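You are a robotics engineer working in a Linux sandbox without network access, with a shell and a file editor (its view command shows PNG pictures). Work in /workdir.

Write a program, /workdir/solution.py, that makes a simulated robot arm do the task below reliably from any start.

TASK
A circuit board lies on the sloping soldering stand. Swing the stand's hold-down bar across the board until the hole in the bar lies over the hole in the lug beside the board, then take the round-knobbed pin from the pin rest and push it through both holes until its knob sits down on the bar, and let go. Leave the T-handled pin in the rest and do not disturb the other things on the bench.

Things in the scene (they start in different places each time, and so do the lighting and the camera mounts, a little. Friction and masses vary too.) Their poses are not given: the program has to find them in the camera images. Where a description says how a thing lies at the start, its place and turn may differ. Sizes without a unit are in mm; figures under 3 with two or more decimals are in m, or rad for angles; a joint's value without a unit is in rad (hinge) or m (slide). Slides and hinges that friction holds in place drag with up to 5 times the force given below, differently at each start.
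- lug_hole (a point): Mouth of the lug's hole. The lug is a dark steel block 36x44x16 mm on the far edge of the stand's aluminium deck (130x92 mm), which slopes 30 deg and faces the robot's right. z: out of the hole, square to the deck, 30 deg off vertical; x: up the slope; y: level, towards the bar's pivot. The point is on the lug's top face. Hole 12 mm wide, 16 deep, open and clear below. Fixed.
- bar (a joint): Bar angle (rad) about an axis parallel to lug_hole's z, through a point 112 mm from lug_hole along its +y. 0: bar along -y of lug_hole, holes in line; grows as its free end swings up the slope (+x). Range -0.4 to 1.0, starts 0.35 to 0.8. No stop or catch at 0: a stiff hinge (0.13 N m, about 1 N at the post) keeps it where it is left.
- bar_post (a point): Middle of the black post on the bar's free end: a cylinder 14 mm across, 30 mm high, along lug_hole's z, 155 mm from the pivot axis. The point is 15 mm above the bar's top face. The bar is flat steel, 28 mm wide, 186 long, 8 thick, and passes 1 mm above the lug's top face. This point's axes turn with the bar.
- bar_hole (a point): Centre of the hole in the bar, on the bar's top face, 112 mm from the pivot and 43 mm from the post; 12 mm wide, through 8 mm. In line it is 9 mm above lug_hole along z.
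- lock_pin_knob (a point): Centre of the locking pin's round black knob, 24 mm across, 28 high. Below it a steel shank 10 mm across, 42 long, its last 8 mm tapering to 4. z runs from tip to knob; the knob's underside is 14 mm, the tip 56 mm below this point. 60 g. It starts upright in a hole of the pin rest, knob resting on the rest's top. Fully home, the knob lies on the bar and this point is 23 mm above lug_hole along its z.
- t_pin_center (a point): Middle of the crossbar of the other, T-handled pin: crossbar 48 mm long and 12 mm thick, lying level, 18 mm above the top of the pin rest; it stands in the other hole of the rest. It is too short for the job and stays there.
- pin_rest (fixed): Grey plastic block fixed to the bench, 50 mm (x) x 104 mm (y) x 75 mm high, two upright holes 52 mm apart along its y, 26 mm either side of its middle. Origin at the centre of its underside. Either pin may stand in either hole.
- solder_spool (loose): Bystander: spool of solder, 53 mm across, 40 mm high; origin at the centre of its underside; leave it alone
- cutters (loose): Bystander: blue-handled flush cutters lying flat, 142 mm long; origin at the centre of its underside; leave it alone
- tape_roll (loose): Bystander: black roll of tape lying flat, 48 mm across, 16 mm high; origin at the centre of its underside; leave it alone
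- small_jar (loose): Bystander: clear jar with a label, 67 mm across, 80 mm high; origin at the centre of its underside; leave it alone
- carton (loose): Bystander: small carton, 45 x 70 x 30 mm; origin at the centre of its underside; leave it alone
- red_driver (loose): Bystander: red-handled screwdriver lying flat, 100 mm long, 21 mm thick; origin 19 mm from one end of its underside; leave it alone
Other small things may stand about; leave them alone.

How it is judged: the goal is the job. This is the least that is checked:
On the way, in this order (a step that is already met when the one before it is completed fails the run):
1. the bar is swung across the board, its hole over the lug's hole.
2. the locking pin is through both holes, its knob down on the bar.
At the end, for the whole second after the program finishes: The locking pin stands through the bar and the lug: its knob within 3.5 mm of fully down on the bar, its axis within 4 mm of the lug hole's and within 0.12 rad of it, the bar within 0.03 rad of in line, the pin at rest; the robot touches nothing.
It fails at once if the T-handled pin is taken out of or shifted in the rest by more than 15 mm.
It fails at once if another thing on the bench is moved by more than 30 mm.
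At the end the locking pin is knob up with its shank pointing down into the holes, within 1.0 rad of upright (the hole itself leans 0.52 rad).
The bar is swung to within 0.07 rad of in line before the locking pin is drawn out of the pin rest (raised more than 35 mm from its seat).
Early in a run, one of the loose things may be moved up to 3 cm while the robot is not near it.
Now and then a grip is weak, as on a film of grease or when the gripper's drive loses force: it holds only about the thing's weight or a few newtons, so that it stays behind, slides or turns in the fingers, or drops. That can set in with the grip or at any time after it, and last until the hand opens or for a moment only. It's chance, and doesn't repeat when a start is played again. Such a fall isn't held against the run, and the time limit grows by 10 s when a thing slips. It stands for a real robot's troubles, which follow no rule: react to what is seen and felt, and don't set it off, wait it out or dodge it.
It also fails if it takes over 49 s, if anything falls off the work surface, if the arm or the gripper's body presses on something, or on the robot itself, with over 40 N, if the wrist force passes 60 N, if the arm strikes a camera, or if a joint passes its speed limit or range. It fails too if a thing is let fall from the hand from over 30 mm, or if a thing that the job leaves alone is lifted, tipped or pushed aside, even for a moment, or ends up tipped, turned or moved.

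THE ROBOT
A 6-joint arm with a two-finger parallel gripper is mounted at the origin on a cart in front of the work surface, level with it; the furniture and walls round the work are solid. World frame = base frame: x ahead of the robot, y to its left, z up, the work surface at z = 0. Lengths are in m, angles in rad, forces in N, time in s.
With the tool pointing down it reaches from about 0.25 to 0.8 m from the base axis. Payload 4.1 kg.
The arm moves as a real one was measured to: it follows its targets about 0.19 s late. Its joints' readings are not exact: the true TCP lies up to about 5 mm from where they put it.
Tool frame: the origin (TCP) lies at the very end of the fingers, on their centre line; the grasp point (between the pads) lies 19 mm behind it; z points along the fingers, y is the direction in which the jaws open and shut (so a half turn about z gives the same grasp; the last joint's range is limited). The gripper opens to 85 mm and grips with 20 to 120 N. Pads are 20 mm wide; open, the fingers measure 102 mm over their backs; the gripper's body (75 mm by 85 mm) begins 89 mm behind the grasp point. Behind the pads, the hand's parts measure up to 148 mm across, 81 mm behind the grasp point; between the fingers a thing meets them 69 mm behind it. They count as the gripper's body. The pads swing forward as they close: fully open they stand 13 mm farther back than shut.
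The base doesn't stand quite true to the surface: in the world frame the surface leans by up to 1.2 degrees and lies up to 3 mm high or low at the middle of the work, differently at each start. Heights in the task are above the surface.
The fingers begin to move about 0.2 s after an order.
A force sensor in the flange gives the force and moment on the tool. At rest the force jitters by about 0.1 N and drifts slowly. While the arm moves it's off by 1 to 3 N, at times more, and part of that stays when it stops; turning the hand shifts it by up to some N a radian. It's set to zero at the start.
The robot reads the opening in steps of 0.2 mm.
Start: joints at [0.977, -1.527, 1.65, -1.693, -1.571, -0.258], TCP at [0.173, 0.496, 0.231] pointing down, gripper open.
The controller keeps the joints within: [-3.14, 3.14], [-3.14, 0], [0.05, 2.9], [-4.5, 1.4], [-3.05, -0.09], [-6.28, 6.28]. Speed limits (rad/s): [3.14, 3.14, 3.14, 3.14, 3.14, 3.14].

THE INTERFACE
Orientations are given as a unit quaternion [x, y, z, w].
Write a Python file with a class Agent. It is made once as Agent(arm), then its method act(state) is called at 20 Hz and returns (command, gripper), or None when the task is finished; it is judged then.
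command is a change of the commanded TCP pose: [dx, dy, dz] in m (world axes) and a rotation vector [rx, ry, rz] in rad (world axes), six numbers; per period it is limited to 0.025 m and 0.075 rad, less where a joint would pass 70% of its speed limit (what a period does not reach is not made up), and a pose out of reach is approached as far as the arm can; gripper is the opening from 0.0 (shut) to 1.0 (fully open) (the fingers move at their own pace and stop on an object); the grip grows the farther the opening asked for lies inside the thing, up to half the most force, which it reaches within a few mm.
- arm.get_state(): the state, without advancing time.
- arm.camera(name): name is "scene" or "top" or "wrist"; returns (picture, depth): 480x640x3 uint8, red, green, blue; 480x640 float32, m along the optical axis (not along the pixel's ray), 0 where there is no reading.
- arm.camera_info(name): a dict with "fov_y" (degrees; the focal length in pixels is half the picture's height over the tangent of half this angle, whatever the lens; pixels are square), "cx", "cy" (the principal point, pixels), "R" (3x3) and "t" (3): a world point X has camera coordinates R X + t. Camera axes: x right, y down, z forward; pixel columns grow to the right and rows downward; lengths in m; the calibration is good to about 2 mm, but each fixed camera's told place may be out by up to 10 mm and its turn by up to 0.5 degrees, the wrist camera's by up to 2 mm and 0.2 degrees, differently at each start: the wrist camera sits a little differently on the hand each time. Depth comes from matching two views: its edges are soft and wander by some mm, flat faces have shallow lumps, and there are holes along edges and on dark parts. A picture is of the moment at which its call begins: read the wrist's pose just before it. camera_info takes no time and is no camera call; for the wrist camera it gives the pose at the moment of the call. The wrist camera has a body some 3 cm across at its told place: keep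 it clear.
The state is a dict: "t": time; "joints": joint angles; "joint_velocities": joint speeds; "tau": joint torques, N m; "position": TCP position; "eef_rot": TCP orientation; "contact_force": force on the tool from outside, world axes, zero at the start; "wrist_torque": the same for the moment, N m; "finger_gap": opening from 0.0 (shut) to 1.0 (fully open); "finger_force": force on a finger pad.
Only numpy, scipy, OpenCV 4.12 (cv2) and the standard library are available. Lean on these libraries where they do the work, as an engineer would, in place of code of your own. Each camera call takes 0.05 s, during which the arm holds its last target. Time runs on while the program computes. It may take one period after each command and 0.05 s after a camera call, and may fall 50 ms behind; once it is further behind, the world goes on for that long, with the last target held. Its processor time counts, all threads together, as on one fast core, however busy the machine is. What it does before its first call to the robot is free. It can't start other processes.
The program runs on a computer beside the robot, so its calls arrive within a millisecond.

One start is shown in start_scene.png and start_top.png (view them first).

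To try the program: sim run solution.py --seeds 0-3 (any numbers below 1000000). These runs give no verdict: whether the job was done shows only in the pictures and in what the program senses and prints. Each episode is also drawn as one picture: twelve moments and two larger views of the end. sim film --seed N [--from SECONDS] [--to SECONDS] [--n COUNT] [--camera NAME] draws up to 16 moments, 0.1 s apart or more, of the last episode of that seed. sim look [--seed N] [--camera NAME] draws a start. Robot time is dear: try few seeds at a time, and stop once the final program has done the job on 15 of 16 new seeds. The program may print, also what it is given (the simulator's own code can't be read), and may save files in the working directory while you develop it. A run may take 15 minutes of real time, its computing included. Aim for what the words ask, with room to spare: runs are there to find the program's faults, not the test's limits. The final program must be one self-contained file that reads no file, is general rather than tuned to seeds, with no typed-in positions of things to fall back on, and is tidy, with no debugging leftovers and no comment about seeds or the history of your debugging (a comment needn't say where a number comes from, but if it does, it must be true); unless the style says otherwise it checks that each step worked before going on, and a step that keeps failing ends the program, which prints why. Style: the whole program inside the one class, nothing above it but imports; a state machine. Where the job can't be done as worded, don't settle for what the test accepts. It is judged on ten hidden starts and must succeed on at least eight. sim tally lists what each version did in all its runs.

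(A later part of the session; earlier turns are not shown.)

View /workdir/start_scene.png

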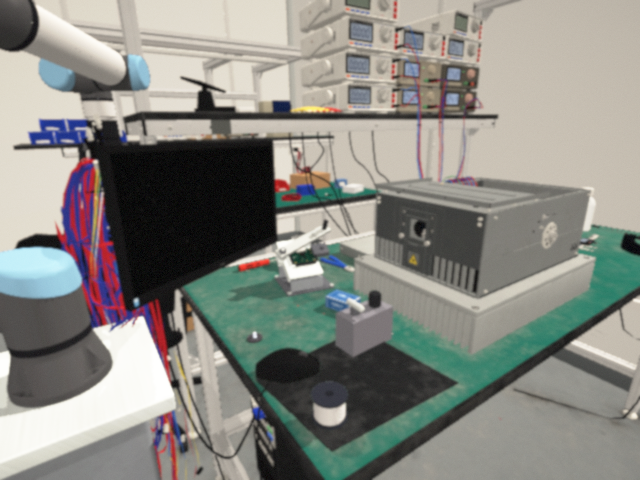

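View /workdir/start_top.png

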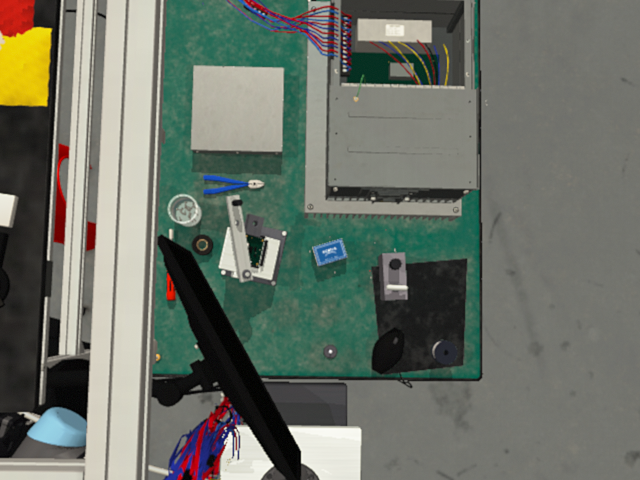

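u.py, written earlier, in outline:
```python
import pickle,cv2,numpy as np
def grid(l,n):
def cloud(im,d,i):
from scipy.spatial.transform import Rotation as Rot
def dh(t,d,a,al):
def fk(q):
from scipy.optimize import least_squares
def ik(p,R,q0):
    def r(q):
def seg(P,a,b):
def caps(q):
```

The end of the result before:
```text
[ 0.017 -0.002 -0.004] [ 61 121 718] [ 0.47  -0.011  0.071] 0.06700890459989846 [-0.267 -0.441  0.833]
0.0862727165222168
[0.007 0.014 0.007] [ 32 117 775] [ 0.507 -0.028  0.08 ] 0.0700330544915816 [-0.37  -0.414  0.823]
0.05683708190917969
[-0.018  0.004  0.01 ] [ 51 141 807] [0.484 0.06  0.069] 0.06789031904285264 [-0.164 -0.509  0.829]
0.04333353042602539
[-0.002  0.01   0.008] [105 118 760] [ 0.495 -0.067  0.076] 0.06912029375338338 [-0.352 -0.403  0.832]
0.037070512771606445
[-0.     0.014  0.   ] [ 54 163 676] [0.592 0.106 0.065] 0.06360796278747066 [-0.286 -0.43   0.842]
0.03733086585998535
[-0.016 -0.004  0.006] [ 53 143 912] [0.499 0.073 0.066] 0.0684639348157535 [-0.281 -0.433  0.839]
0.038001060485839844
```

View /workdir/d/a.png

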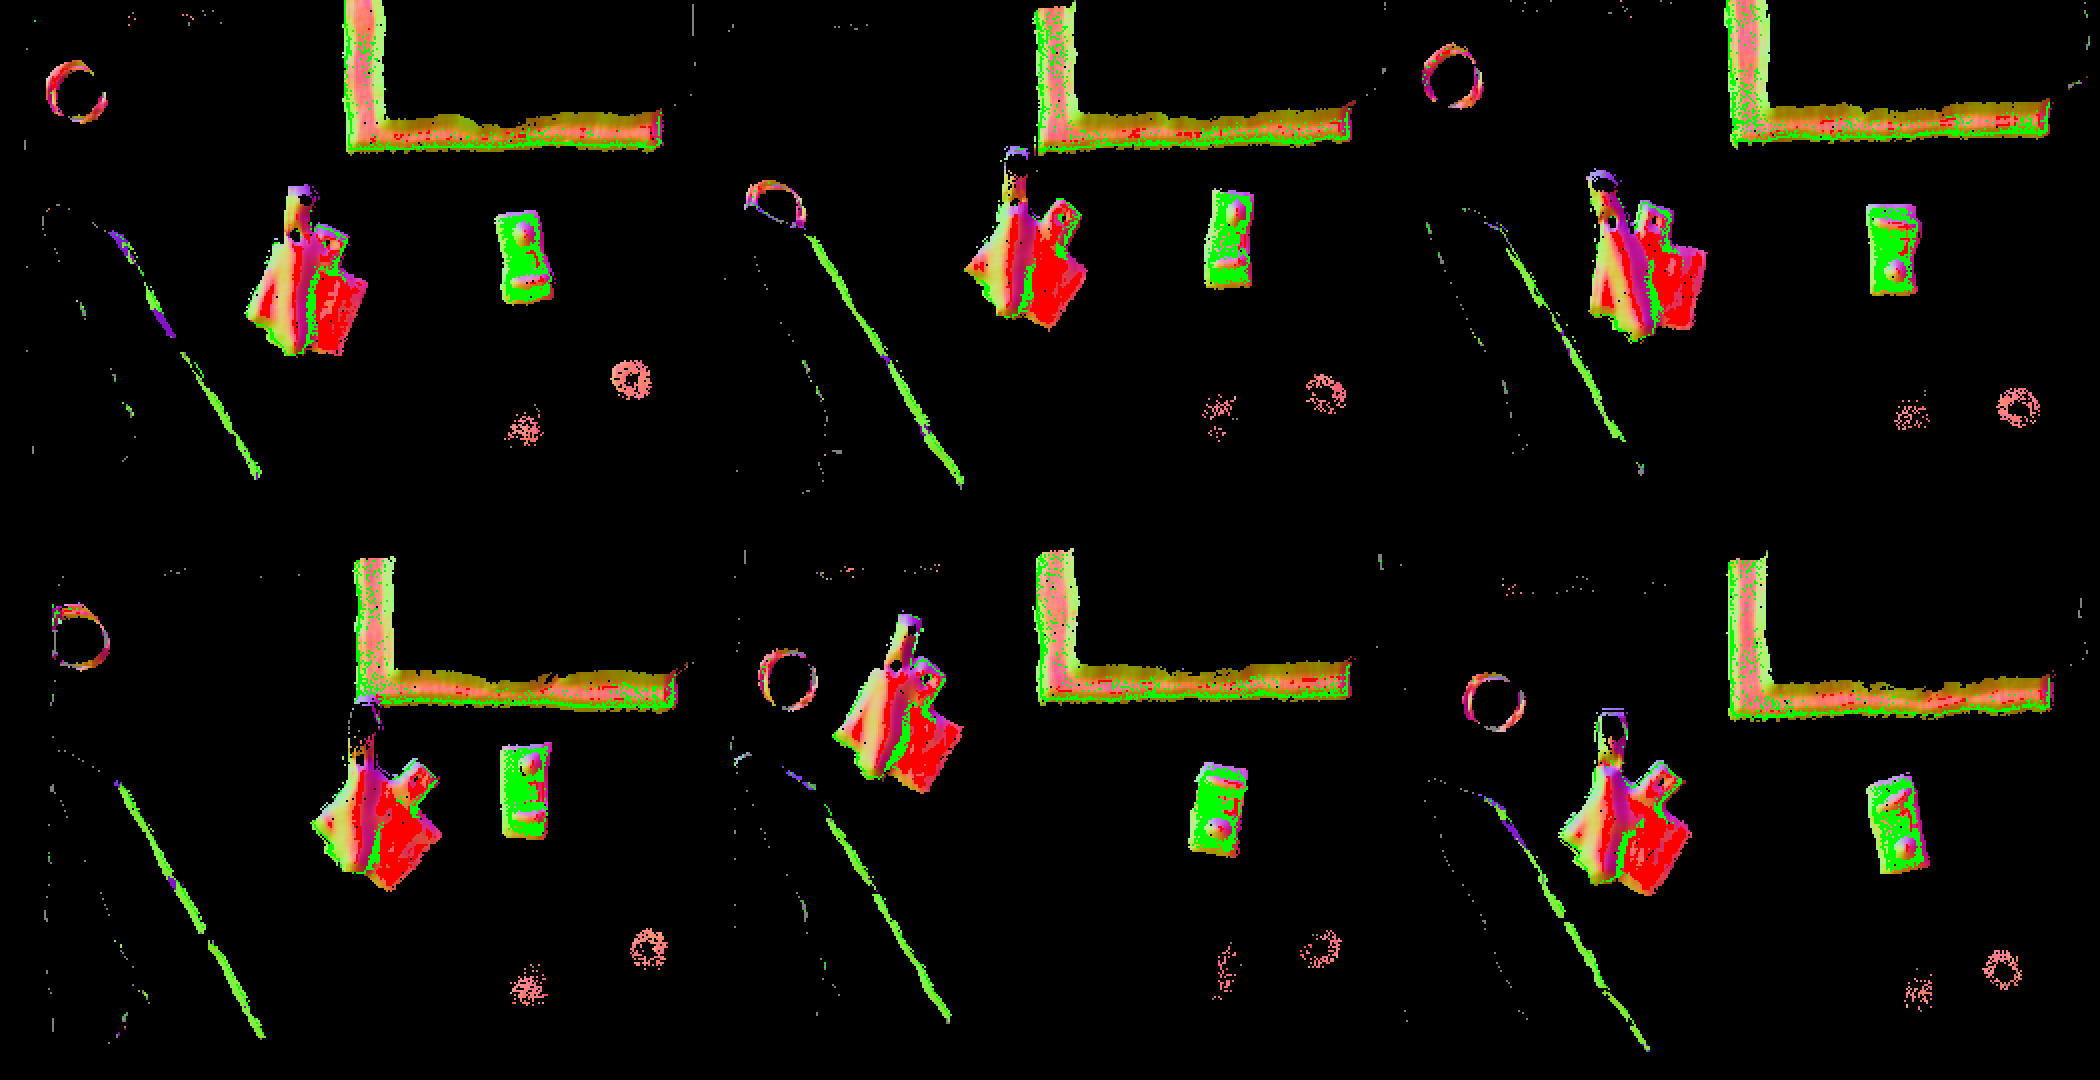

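```bash
cd /workdir; cat > ex.py <<'E'
import numpy as np, cv2, pickle, os
from scipy import ndimage as ndi
from scipy.spatial.transform import Rotation as Rot, Slerp
from scipy.interpolate import CubicSpline
class Agent:
    def __init__(s, arm):
        s.arm=arm; s.g=s.main(); s.grip=1.; s.log=[]; s.shots=[]
    def act(s, st):
        s.st=st; s.log.append((st,getattr(s,'p',None)))
        return next(s.g,None)
    def shot(s,n):
        st=s.arm.get_state();i=s.arm.camera_info(n);im,d=s.arm.camera(n)
        s.shots.append((n,im,d,i,st))
        f=240/np.tan(np.radians(i['fov_y'])/2)
        v,u=np.mgrid[:480,:640]
        return im,d,(np.stack([(u-i['cx'])/f*d,(v-i['cy'])/f*d,d],-1)-i['t'])@i['R']
    def step(s,p,R):
        c=np.r_[p-s.p,(R*s.R.inv()).as_rotvec()];s.p,s.R=p,R
        return c,s.grip
    def move(s,pts,R,T):
        pts=np.vstack([s.p,pts]);k=np.r_[0,np.cumsum(np.linalg.norm(np.diff(pts,axis=0),axis=1)+1e-6)]
        sp=CubicSpline(k/k[-1],pts,bc_type='natural');sl=Slerp([0,1],Rot.concatenate([s.R,R]));n=int(T*20)
        for i in range(1,n+1):
            a=(1-np.cos(np.pi*i/n))/2
            yield s.step(sp(a),sl(a))
    def wait(s,T):
        for i in range(int(T*20)): yield s.step(s.p,s.R)
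        print(round(s.st['t'],2),'err',(s.st['position']-s.p).round(4),(Rot.from_quat(s.st['eef_rot'])*s.R.inv()).as_rotvec().round(4),s.st['contact_force'].round(1),s.st['joints'].round(2))
    def frame(s,z,x):
        z=np.array(z,float);z/=np.linalg.norm(z);y=np.cross(z,x);y/=np.linalg.norm(y)
        return Rot.from_matrix(np.c_[np.cross(y,z),y,z])
    def main(s):
        s.p=s.st['position'].copy();s.R=Rot.from_quat(s.st['eef_rot'])
        im,d,P=s.shot('top')
        work=(d>0)&(P[...,0]>.28)&(P[...,0]<.8)&(P[...,1]>-.42)&(P[...,1]<.33)
        Q=P[work&(abs(P[...,2])<.03)][::7];A_=np.c_[Q[:,:2],np.ones(len(Q))];k=np.ones(len(Q),bool)
        for tol in(.01,.005,.003,.003):
            co=np.linalg.lstsq(A_[k],Q[k,2],rcond=None)[0];k=abs(A_@co-Q[:,2])<tol
        h=P[...,2]-P[...,:2]@co[:2]-co[2]
        m=work&(h>.04)&(h<.14)
        w=cv2.blur(m.astype(np.float32),(7,7))
        S=cv2.blur(P*m[...,None],(7,7))/np.maximum(w,1e-3)[...,None]
        n=np.cross(np.gradient(S,axis=0),np.gradient(S,axis=1));n/=np.linalg.norm(n,axis=2,keepdims=True)+1e-12
        n*=np.sign(n[...,2:]);sl=np.arccos(n[...,2])
        k=m&(abs(sl-.524)<.17)&(n[...,1]<-.1)&(w>.8)
        k=cv2.morphologyEx(k.astype(np.uint8),cv2.MORPH_CLOSE,np.ones((5,5)))
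        lab,N=ndi.label(k);sz=np.bincount(lab.ravel())[1:];b=(lab==sz.argmax()+1)&m
        c=P[b].mean(0);n=np.median(n[b],0);n[:2]*=.5/np.linalg.norm(n[:2]);n[2]=.866
        ey=np.cross([0,0,1],n);ey/=-np.linalg.norm(ey);ex=np.cross(ey,n)
        lab,N=ndi.label(work&(h>.06)&(h<.12))
        for j in range(1,N+1):
            b=lab==j
            if b.sum()>500:
                r=cv2.minAreaRect(P[b][:,:2].astype(np.float32));print(r)
                if abs(min(r[1])-.052)<.012 and abs(max(r[1])-.104)<.015: rest=np.r_[r[0],.075]
        print(c,n,ex,ey,rest)
        yield from s.move([[.145,.43,.34],[.13,.33,.45],[.26,.22,.48],[.36,.02,.47],[.42,-.08,.40]],s.frame([0,0,-1],[-1,.3,0]),3.5)
        yield from s.wait(.5)
        s.shot('wrist')
        R=s.frame(-n,ey);tgt=c+.035*ex-.035*ey
        for dist,off in((.13,0),(.085,0)):
            yield from s.move([tgt+n*dist-ey*.025],R,1.5)
            yield from s.wait(.6)
            s.shot('wrist');s.shot('scene')
        R=s.frame([.34,0,-.94],[-1,0,0])
        yield from s.move([(s.p+rest)/2+[-.02,0,.1],rest+[0,0,.014]-R.apply([0,0,.08])],R,2)
        yield from s.wait(.6)
        s.shot('wrist');s.shot('scene')
        s.grip=.3
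        yield from s.wait(1.2)
        s.shot('wrist')
        i=0
        while os.path.exists(f'/workdir/d/ex{i}.pkl'): i+=1
        pickle.dump((s.shots,s.log),open(f'/workdir/d/ex{i}.pkl','wb'))
E
sim run ex.py --seeds 3; ls pics
```

```text
seed 3: ran (13.82 s, 0.07 s of it while the program computed)
  peaks (forces smoothed over 0.04 s; joint_speed as a share of its limit): {'wrist_N': 1.27, 'joint_speed': 0.58}
  printed:
    ((0.7153732776641846, -0.20281879603862762), (0.3534587323665619, 0.16793237626552582), 89.76805114746094)
    ((0.496985524892807, 0.012773483991622925), (0.10568457096815109, 0.18371327221393585), 70.32777404785156)
    ((0.5137293934822083, -0.22343498468399048), (0.09883561730384827, 0.05265466496348381), 5.540673732757568)
    [ 0.47155463 -0.00521928  0.07987987] [-0.27948121 -0.41459649  0.866     ] [0.48406146 0.71808113 0.5       ] [-0.82919299  0.55896242 -0.        ] [ 0.51372939 -0.22343498  0.075     ]
    4.12 err [-0.  0.  0.] [ 0.     -0.     -0.0002] [-3.3  0.1 -0.1] [-0.51 -1.73  1.4  -1.24 -1.57 -3.36]
    6.27 err [-0. -0.  0.] [-0.  0.  0.] [-2.7  0.2  0.2] [-0.74 -1.66  1.92 -1.75 -1.05 -3.31]
    8.47 err [ 0. -0. -0.] [ 0. -0. -0.] [-2.7 -0.3  0.4] [-0.68 -1.62  2.   -1.89 -1.05 -3.25]
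    11.17 err [0. 0. 0.] [ 0.     -0.     -0.0001] [-3.1 -0.5 -0.6] [-0.84 -1.65  2.06 -2.22 -1.32 -3.95]
    12.47 err [ 0.  0. -0.] [0.0001 0.     0.    ] [-3.3 -0.9 -0.6] [-0.84 -1.65  2.06 -2.22 -1.32 -3.95]
seed 3 drawn, picture: /workdir/pics/film_7_3.png
1 run
film_7_3.png
```

```bash
cd /workdir; cat > v6.py <<'E'
from u import *
import sys
S,log=pickle.load(open(sys.argv[1],'rb'))
L=[]
for n,im,d,i,st in S:
    if n=='wrist':
        o=cv2.applyColorMap((np.clip((d-.1)/.35,0,1)*255).astype(np.uint8),cv2.COLORMAP_TURBO);o[d==0]=0
        L.append(np.vstack([im[:,:,::-1],o]))
cv2.imwrite('d/a.png',grid(L[1:4],3))
cv2.imwrite('d/b.png',grid([L[0],L[4]],2))
E
python3 v6.py d/ex0.pkl
```

View /workdir/pics/film_7_3.png

View /workdir/d/a.png

View /workdir/d/b.png

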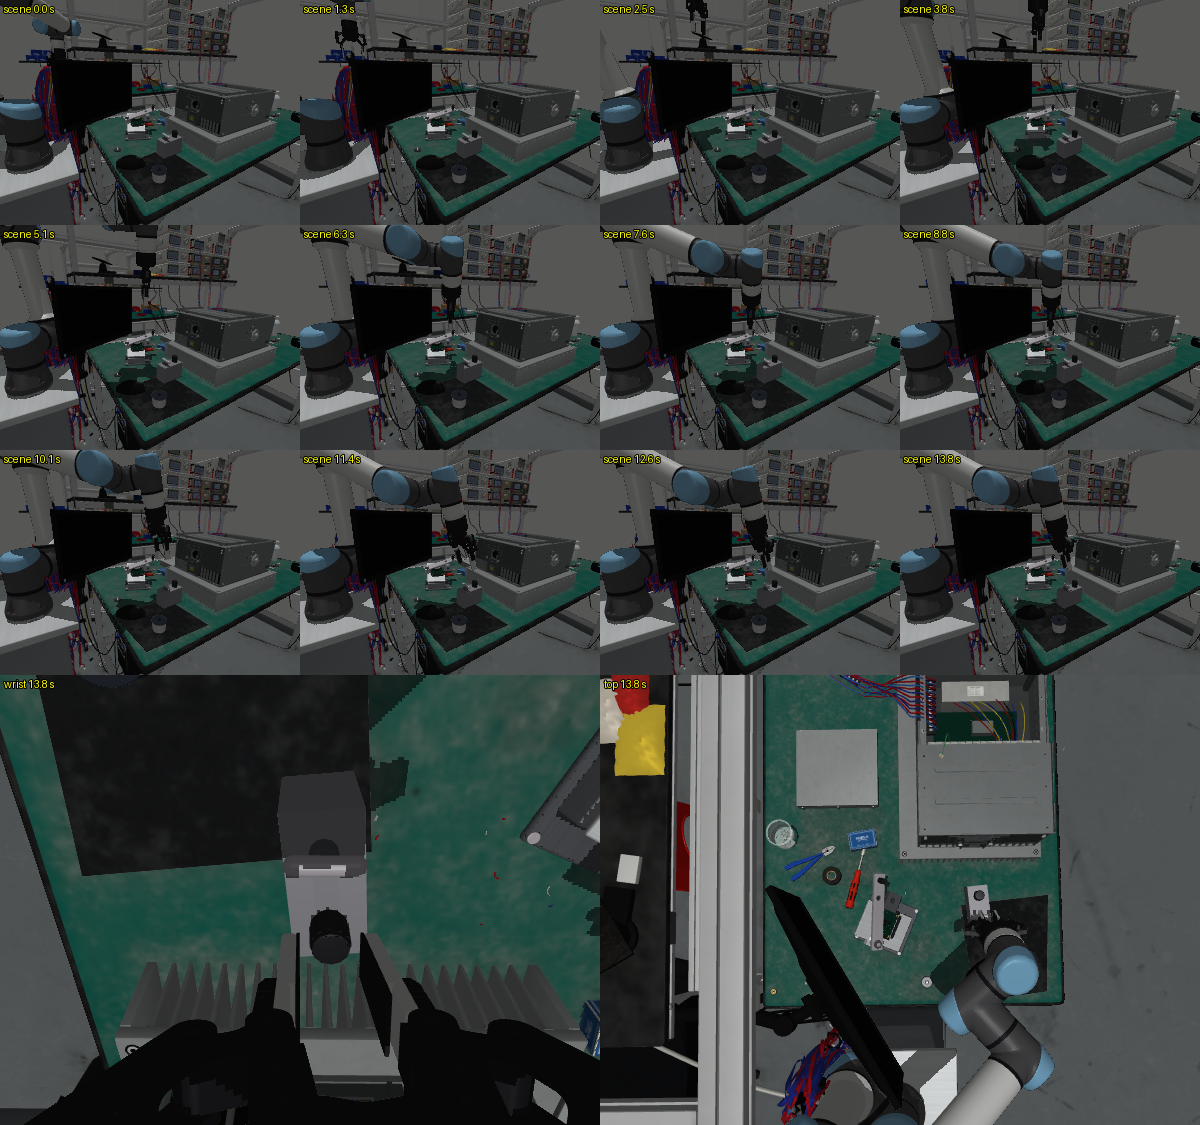

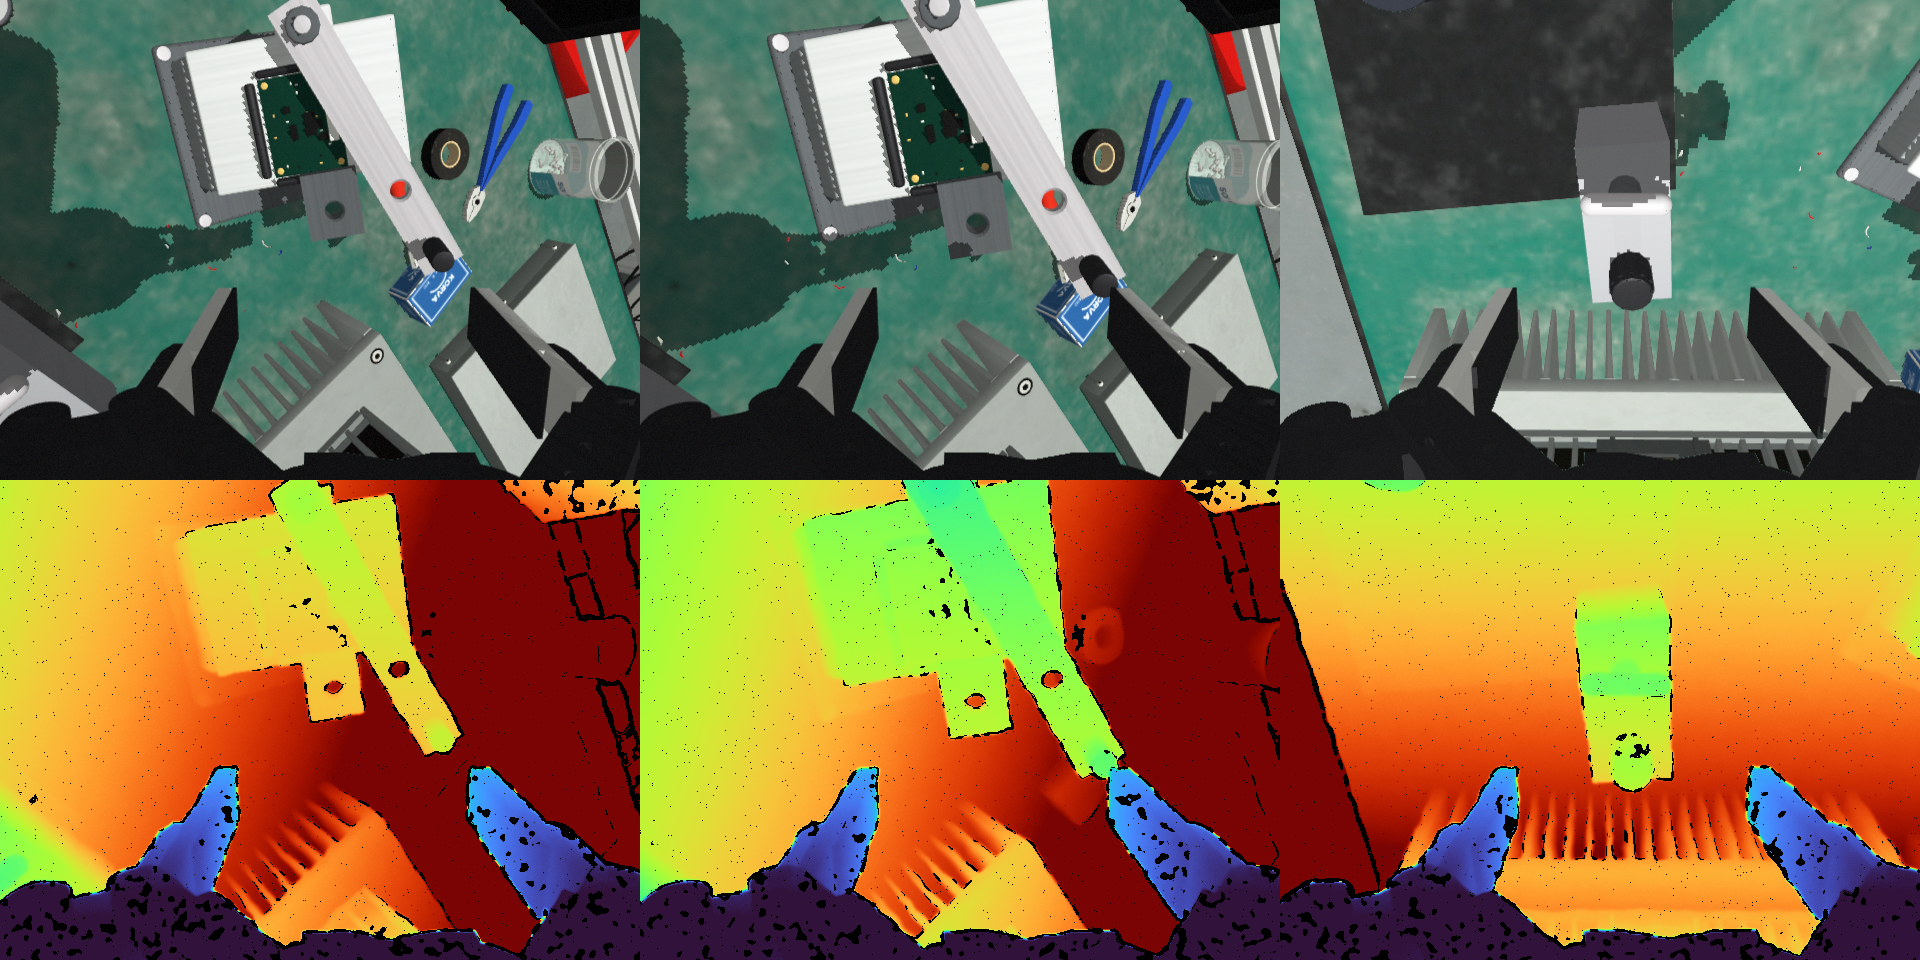

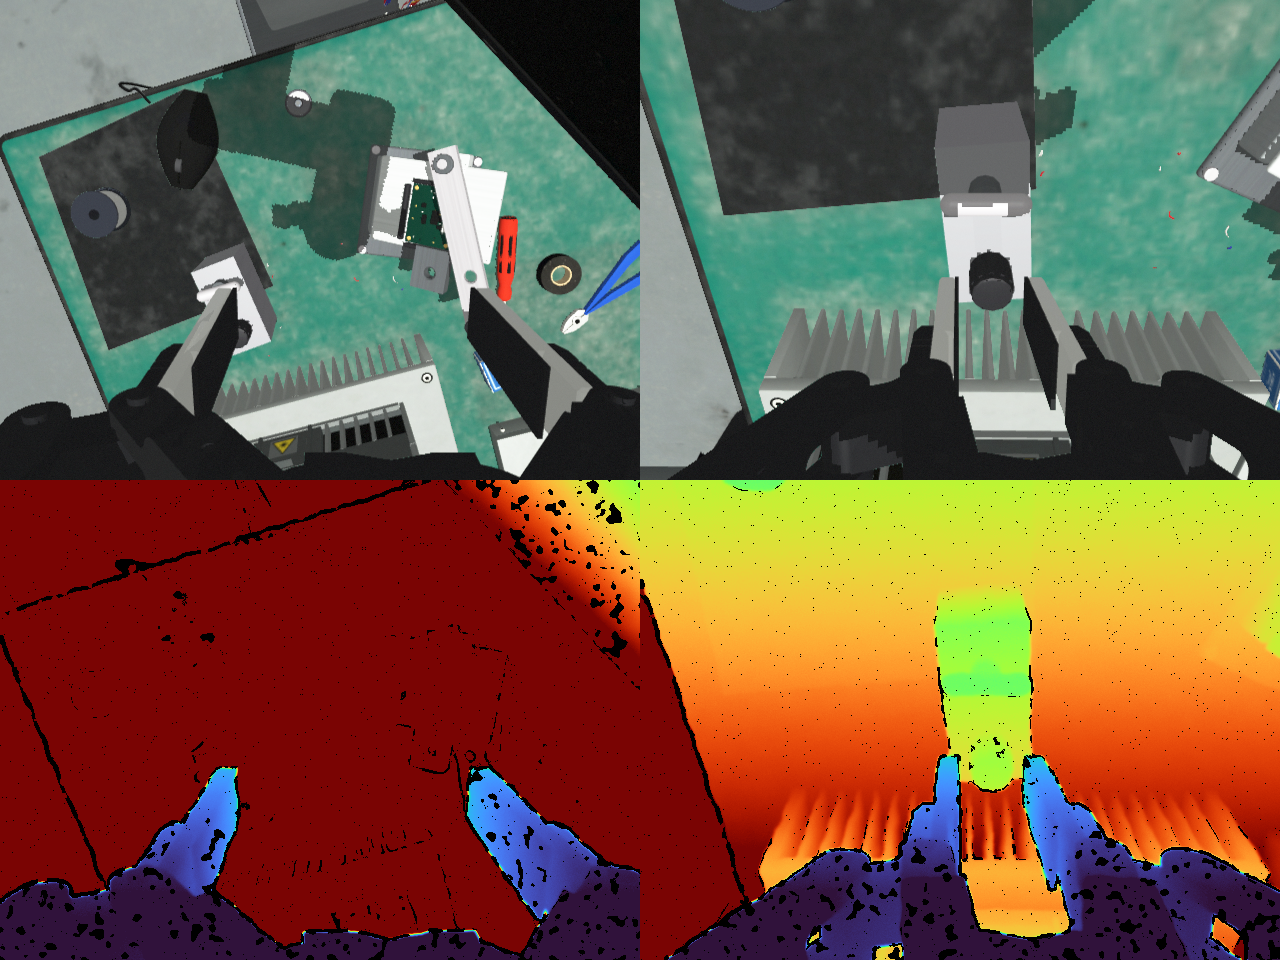

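```bash
cd /workdir; cat > v7.py <<'E'
from u import *
np.set_printoptions(precision=4,suppress=True)
S,log=pickle.load(open('d/ex0.pkl','rb'))
W=[s for s in S if s[0]=='wrist']
L=[]
for _,im,d,i,st in W[1:3]:
    P=cloud(im,d,i);R=Rot.from_quat(st['eef_rot']).as_matrix()
    n=-R[:,2];c=np.array([0.47155463,-0.00521928,0.07987987])
    near=(d>0)&(np.linalg.norm(P-c,axis=2)<.13)&(P[...,2]>.035)
    Q=P[near][::5]
    rng=np.random.default_rng(0);best=0
    for _ in range(300):
        a,b,e=Q[rng.integers(len(Q),size=3)];m=np.cross(b-a,e-a);m/=np.linalg.norm(m)
        k=abs((Q-a)@m)<.001
        if k.sum()>best:best=k.sum();K=k
    for _ in range(3):
        o=Q[K].mean(0);m=np.linalg.svd(Q[K]-o,full_matrices=False)[2][2];m*=np.sign(m[2]);K=abs((Q-o)@m)<.001
    print(m,o,K.sum(),np.degrees(np.arccos(m[2])))
    h=(P-o)@m
    hist,e=np.histogram(h[near],np.arange(-.03,.06,.001));print([(round(a*1000),int(b)) for a,b in zip(e,hist) if b>100])
    v=cv2.applyColorMap((np.clip((h+.01)/.05,0,1)*255).astype(np.uint8),cv2.COLORMAP_TURBO);v[d==0]=0
    L+= [cv2.resize(x[0:320,140:520],None,fx=2.5,fy=2.5,interpolation=cv2.INTER_NEAREST) for x in (im[:,:,::-1],v)]
cv2.imwrite('d/a.png',grid(L,2))
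for st,p in log[::3]:
    if p is not None: print(round(st['t'],2),(st['position']-p)*1000,st['contact_force'],round(st['finger_gap'],3),st['finger_force'])
E
python3 v7.py
```

View /workdir/d/a.png

```text
[-0.2352 -0.4638  0.8542] [0.4562 0.0059 0.0714] 2322 31.332841384559885
[(-10, 149), (-9, 147), (-8, 117), (-7, 119), (-6, 123), (-5, 120), (-4, 217), (-3, 730), (-2, 3172), (-1, 6084), (0, 5504), (1, 2813), (2, 1007), (3, 599), (4, 459), (5, 583), (6, 526), (7, 524), (8, 1258), (9, 1241), (10, 380), (11, 113), (13, 120), (14, 144), (15, 316), (16, 1062), (17, 2388), (18, 3222), (19, 2692), (20, 1056), (21, 207), (24, 147), (25, 293), (26, 259), (27, 134), (28, 134), (46, 149), (47, 117)]
[-0.223  -0.4623  0.8582] [0.4549 0.0094 0.0725] 3170 30.88300534780779
[(-10, 174), (-9, 156), (-8, 116), (-7, 122), (-6, 115), (-5, 139), (-4, 153), (-3, 302), (-2, 2117), (-1, 7703), (0, 8145), (1, 4963), (2, 1986), (3, 811), (4, 628), (5, 689), (6, 827), (7, 501), (8, 387), (9, 1363), (10, 1997), (11, 656), (12, 133), (13, 119), (14, 134), (15, 138), (16, 189), (17, 577), (18, 3242), (19, 6769), (20, 3529), (21, 468), (24, 129), (25, 310), (26, 263), (27, 134), (28, 147), (29, 110), (48, 144), (49, 149)]
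0.27 [ 0.6354  1.4941 -2.8436] [-0.1627  0.4165 -0.3732] 1.0 0.0
0.42 [ 2.0107  4.9014 -9.0491] [-0.1909  0.827  -1.1355] 1.0 0.0
0.57 [  3.6496   8.8388 -16.0345] [-0.1021  0.6467 -0.3806] 1.0 0.0
0.72 [  5.4719  13.0505 -22.9529] [-0.3108  1.178  -1.2051] 1.0 0.0
0.87 [  7.6284  17.7389 -29.6164] [ 1.084   1.4463 -1.5626] 1.0 0.0
1.02 [ 10.464   23.445  -35.9556] [-0.0628  1.6007 -1.1161] 1.0 0.0
1.17 [ 13.7121  30.4954 -41.6127] [ 0.0613  1.8443 -1.2643] 1.0 0.0
1.32 [ 13.0941  37.1568 -44.1215] [-0.882   0.8189 -0.2028] 1.0 0.0
1.47 [  3.4195  41.112  -40.6556] [-0.403   0.4476 -0.644 ] 1.0 0.0
1.62 [-18.0437  40.9982 -29.8708] [-2.3775  0.6477  1.3007] 1.0 0.0
1.77 [-40.8813  40.4101 -17.0026] [-2.1793  0.0272  1.4023] 1.0 0.0
1.92 [-52.9599  43.3621  -7.927 ] [-1.4552 -0.3545 -1.3311] 1.0 0.0
2.07 [-49.5423  50.1734  -4.7548] [-3.5297  0.5638  0.7637] 1.0 0.0
2.22 [-37.4093  56.6181  -4.1718] [-1.3806  0.7405  0.377 ] 1.0 0.0
2.37 [-26.6754  58.7386  -1.6011] [-0.743   1.862   0.1393] 1.0 0.0
2.52 [-20.2363  56.1924   3.5494] [-3.2955  0.1031  0.3642] 1.0 0.0
2.67 [-17.7681  49.9375  10.1517] [-1.4069  1.0271 -2.6326] 1.0 0.0
2.82 [-17.5138  41.5711  16.3668] [-2.5655  0.3099  0.0424] 1.0 0.0
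2.97 [-16.9201  33.3951  19.4231] [-2.1167 -0.8002 -1.1435] 1.0 0.0
3.12 [-15.1162  26.1327  18.961 ] [-4.1855  0.4565 -0.3702] 1.0 0.0
3.27 [-12.2623  19.5919  15.9386] [-2.6068 -0.1539 -0.4709] 1.0 0.0
3.42 [-8.7386 13.3783 11.4579] [-3.2295  0.0505 -0.1213] 1.0 0.0
3.57 [-4.8236  7.2271  6.2626] [-3.7564 -0.0042  0.2236] 1.0 0.0
3.72 [-1.4554  2.1503  1.8573] [-3.1026 -0.4181 -0.1389] 1.0 0.0
3.87 [-0.332   0.4882  0.4011] [-3.5841  0.2185 -0.058 ] 1.0 0.0
4.02 [-0.0581  0.0925  0.0792] [-2.9984  0.1791 -0.1633] 1.0 0.0
4.22 [-0.2238 -0.0271  0.5241] [-3.1704  0.167  -0.2766] 1.0 0.0
4.37 [-2.988  -0.4569  7.138 ] [-3.3823 -0.3322  0.4295] 1.0 0.0
4.52 [-7.0107 -1.0332 16.6124] [-3.6478  0.4291 -0.114 ] 1.0 0.0
4.67 [-10.723   -1.5997  25.3256] [-2.8002 -0.0564  0.6954] 1.0 0.0
4.82 [-13.4124  -2.0482  31.6919] [-3.5678  0.6112 -0.092 ] 1.0 0.0
4.97 [-14.7753  -2.3275  34.9579] [-3.4445 -0.0314 -0.0702] 1.0 0.0
5.12 [-14.6513  -2.3944  34.7564] [-1.8297 -1.0231  0.0842] 1.0 0.0
5.27 [-13.1654  -2.2295  31.2637] [-1.6573 -0.8006 -0.7485] 1.0 0.0
5.42 [-10.4231  -1.8245  24.7073] [-2.7505  0.3065  0.527 ] 1.0 0.0
5.57 [-6.7388 -1.1928 15.7386] [-1.9312 -0.081   0.199 ] 1.0 0.0
5.72 [-2.6022 -0.4594  5.7592] [-2.8749  0.563   0.8212] 1.0 0.0
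5.87 [-0.6554 -0.1541  1.3445] [-2.5726  0.2378  0.0994] 1.0 0.0
6.02 [-0.1477 -0.0389  0.2755] [-2.7014  0.2768 -0.0848] 1.0 0.0
6.17 [-0.0316 -0.0124  0.0478] [-2.7571  0.4186  0.3519] 1.0 0.0
6.42 [-0.0362 -0.0723  0.1088] [-2.6778  0.2289  0.1107] 1.0 0.0
6.57 [-0.4457 -0.6757  1.4542] [-2.7307  0.4415  0.7924] 1.0 0.0
6.72 [-1.0617 -1.65    3.411 ] [-2.9386  0.2551  0.4465] 1.0 0.0
6.87 [-1.6426 -2.5132  5.2017] [-2.7941 -0.0351  0.133 ] 1.0 0.0
7.02 [-2.0641 -3.1663  6.5352] [-2.5314 -0.4636  0.8022] 1.0 0.0
7.17 [-2.2932 -3.4841  7.2157] [-2.8358 -0.4266  0.0892] 1.0 0.0
7.32 [-2.2883 -3.5061  7.223 ] [-3.162  -0.1401  0.1317] 1.0 0.0
7.47 [-2.0773 -3.1485  6.4948] [-2.5843  0.2466  0.3831] 1.0 0.0
7.62 [-1.6404 -2.4898  5.16  ] [-2.7261 -0.1685  0.3141] 1.0 0.0
7.77 [-1.0643 -1.5944  3.2982] [-2.6517 -0.1853  0.2687] 1.0 0.0
7.92 [-0.4097 -0.5935  1.2253] [-2.8926 -0.2665  0.3221] 1.0 0.0
8.07 [-0.1056 -0.1296  0.2805] [-2.482  -0.098   0.3761] 1.0 0.0
8.22 [-0.0116 -0.0385  0.0575] [-2.7243 -0.182   0.2449] 1.0 0.0
8.37 [ 0.0123 -0.0098  0.0254] [-2.8714 -0.4429  0.3107] 1.0 0.0
8.62 [ 0.0818  0.2644 -0.2323] [-3.0802  0.1306  0.1082] 1.0 0.0
8.77 [ 0.9651  3.7209 -3.4144] [-2.8082  0.2741 -0.0111] 1.0 0.0
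8.92 [ 2.3482  8.8765 -8.018 ] [-2.498  -0.0195 -0.4308] 1.0 0.0
9.07 [  3.7262  13.9799 -12.1851] [-1.9931  1.2354 -0.4935] 1.0 0.0
9.22 [  4.8287  18.3957 -14.5364] [-2.8795  0.8257 -0.1902] 1.0 0.0
9.37 [  5.3919  21.7868 -13.7465] [-3.4401  0.5244 -0.1958] 1.0 0.0
9.52 [ 5.2505 23.9395 -8.8503] [-2.7376 -0.3882  0.2648] 1.0 0.0
9.67 [ 4.3831 24.7673 -0.2386] [-2.7545 -0.4403  0.6598] 1.0 0.0
9.82 [ 3.2776 24.2077  8.5071] [-2.4469  0.1418  0.2357] 1.0 0.0
9.97 [ 2.3465 22.284  14.113 ] [-2.9047 -1.2563 -1.3425] 1.0 0.0
10.12 [ 1.6551 19.1628 15.6898] [-3.8028  0.1464 -0.7571] 1.0 0.0
10.27 [ 1.142  15.0724 13.8364] [-2.5753 -1.3772 -0.3232] 1.0 0.0
10.42 [ 0.6925 10.2069  9.7957] [-4.2233 -1.2264 -1.5301] 1.0 0.0
10.57 [0.2879 4.7817 4.599 ] [-3.3392 -0.2308 -1.1354] 1.0 0.0
10.72 [0.0539 1.2625 1.1433] [-2.9086 -1.0514 -1.509 ] 1.0 0.0
10.87 [0.0086 0.2756 0.2441] [-3.2446 -0.7481 -1.188 ] 1.0 0.0
11.02 [0.01   0.0565 0.055 ] [-3.2037 -0.5507 -0.6075] 1.0 0.0
11.17 [0.0159 0.0021 0.0305] [-3.0504 -0.5271 -0.6247] 1.0 0.0
11.42 [ 0.0187 -0.0187  0.0143] [-3.1313 -0.8656 -0.6936] 1.0 0.0
11.57 [ 0.012  -0.0112 -0.0043] [-3.4047 -0.5466 -0.8668] 0.842 0.0
11.72 [ 0.006  -0.0153  0.008 ] [-3.1677 -0.3026 -0.8777] 0.579 0.0
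11.87 [ 0.0011  0.0044 -0.016 ] [-3.2203 -0.9412 -0.9144] 0.318 0.0
12.02 [ 0.0018 -0.0052 -0.0155] [-3.3955 -0.5816 -0.6273] 0.299 0.0
12.17 [ 0.0062 -0.0067 -0.0065] [-3.0342 -0.9687 -0.8679] 0.299 0.0
12.32 [ 0.0057  0.0046 -0.0072] [-3.1532 -0.4865 -0.7835] 0.299 0.0
12.47 [ 0.0068  0.0015 -0.0262] [-3.2856 -0.9156 -0.6177] 0.299 0.0
```

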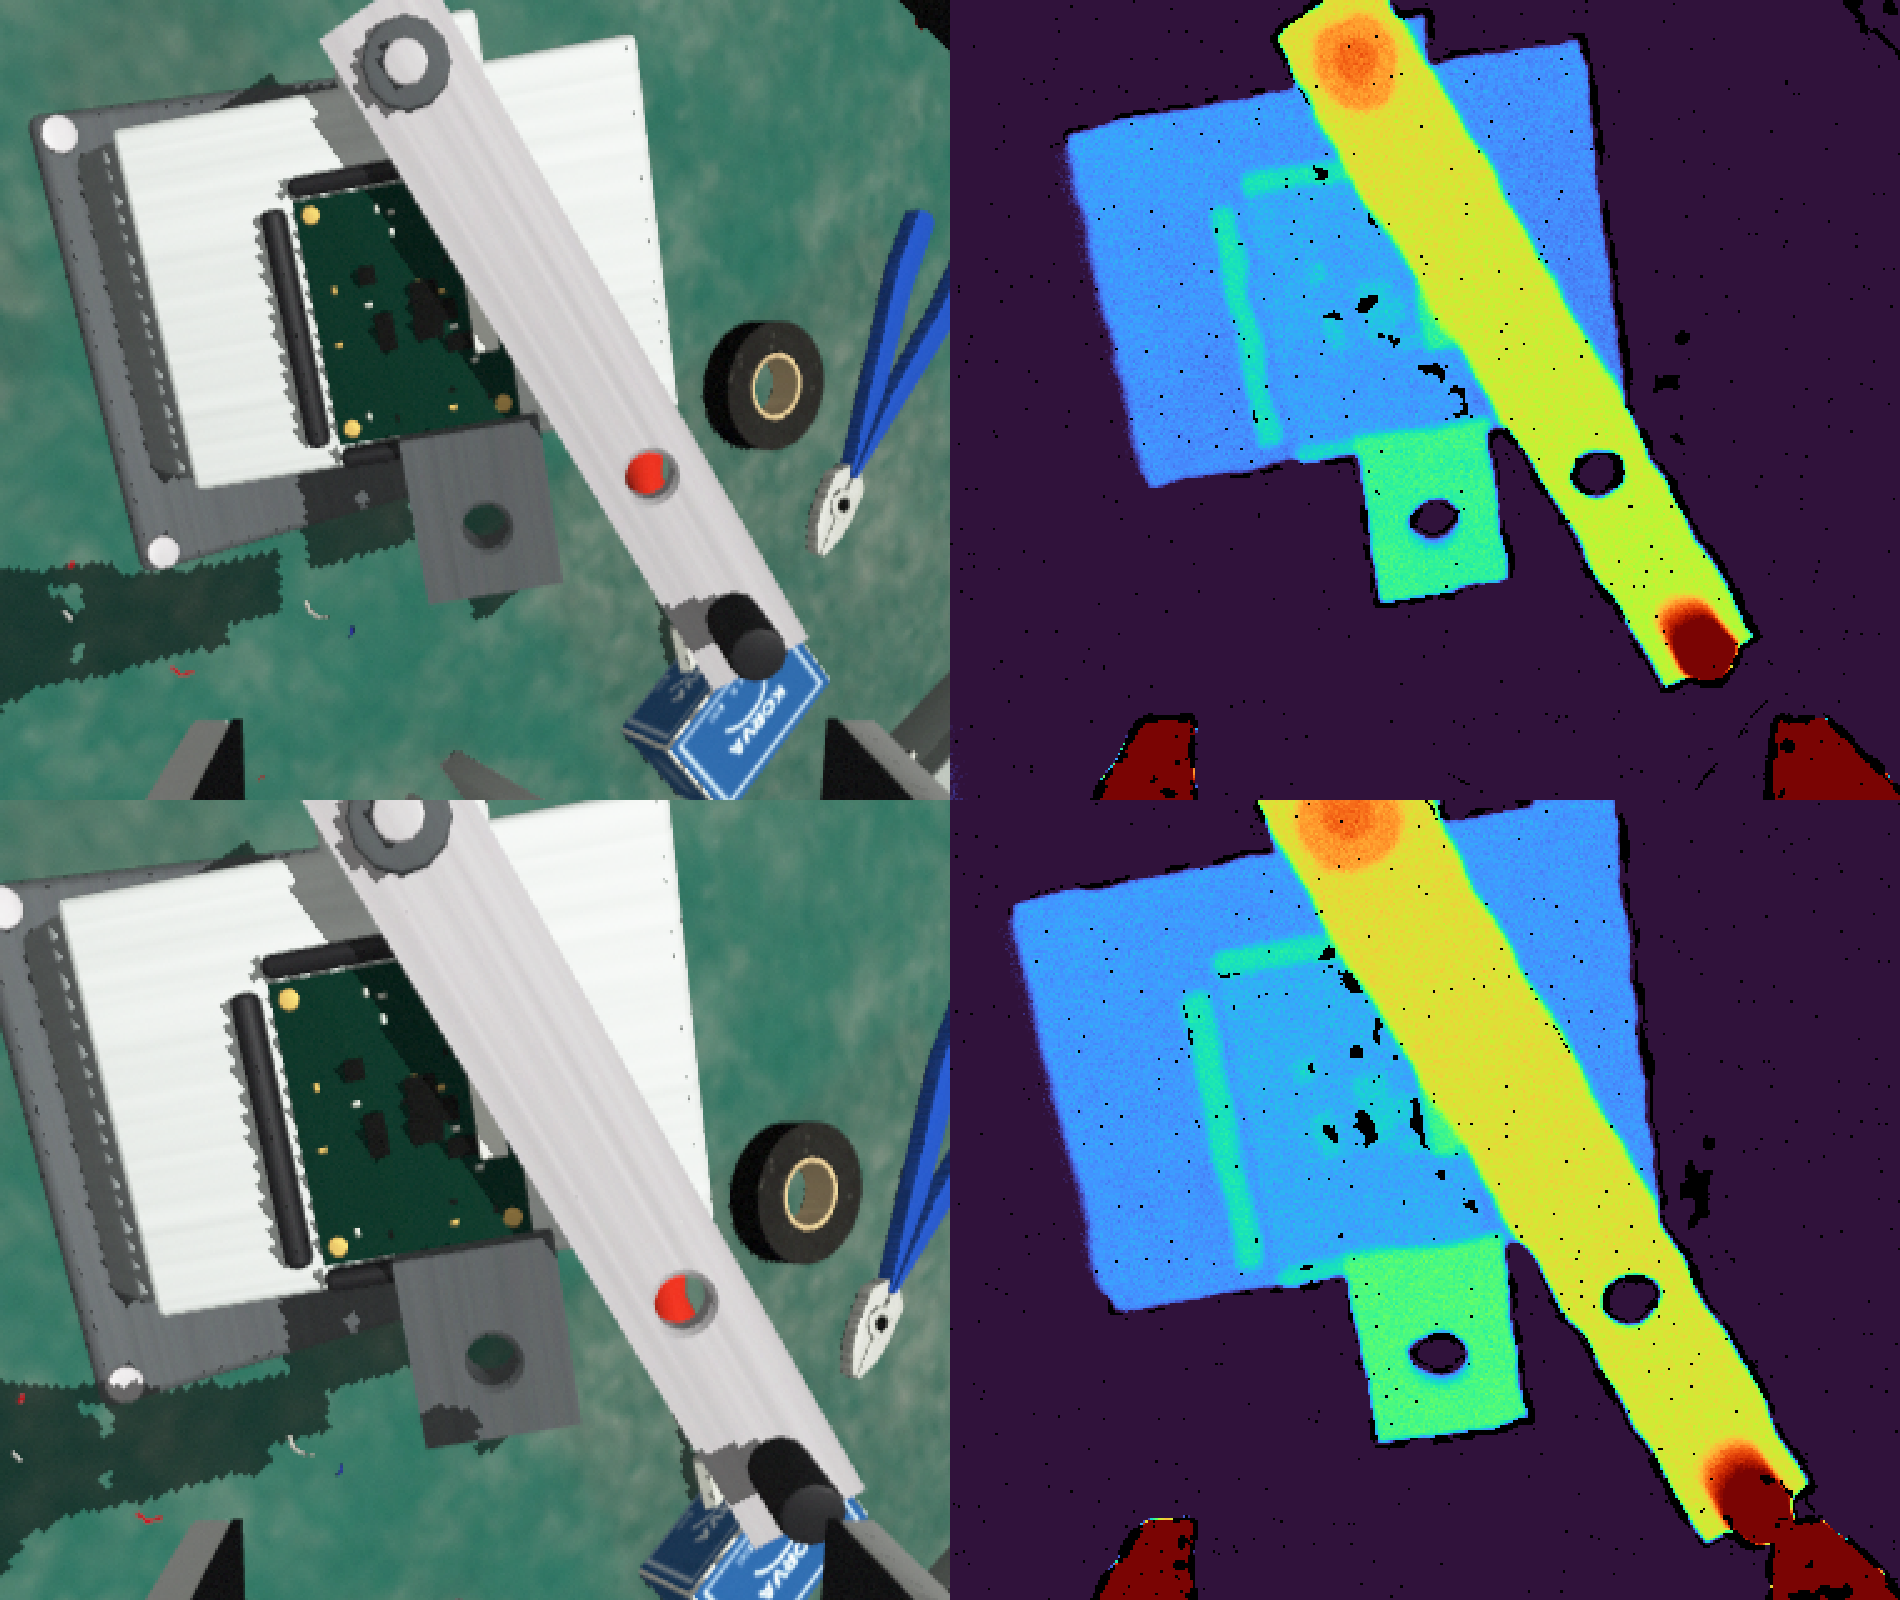

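```bash
cd /workdir; for s in $(seq 10 33); do sim look --seed $s --camera top; done | tail -2; ls pics | head -40; python3 - <<'E'
from u import *
import glob
fs=sorted(f for f in glob.glob('pics/*') if 'film' not in f)
L=[cv2.imread(f) for f in fs]; print(L[0].shape)
cv2.imwrite('d/a.png',grid([x[140:380,140:470] for x in L],6))
E
```

View /workdir/d/a.png

```text
picture: /workdir/pics/look_24.png
picture: /workdir/pics/look_25.png
film_7_3.png
look_10.png
look_11.png
look_12.png
look_13.png
look_14.png
look_15.png
look_16.png
look_17.png
look_18.png
look_19.png
look_2.png
look_20.png
look_21.png
look_22.png
look_23.png
look_24.png
look_25.png
look_3.png
look_4.png
look_5.png
look_6.png
look_7.png
look_8.png
look_9.png
(480, 640, 3)
```

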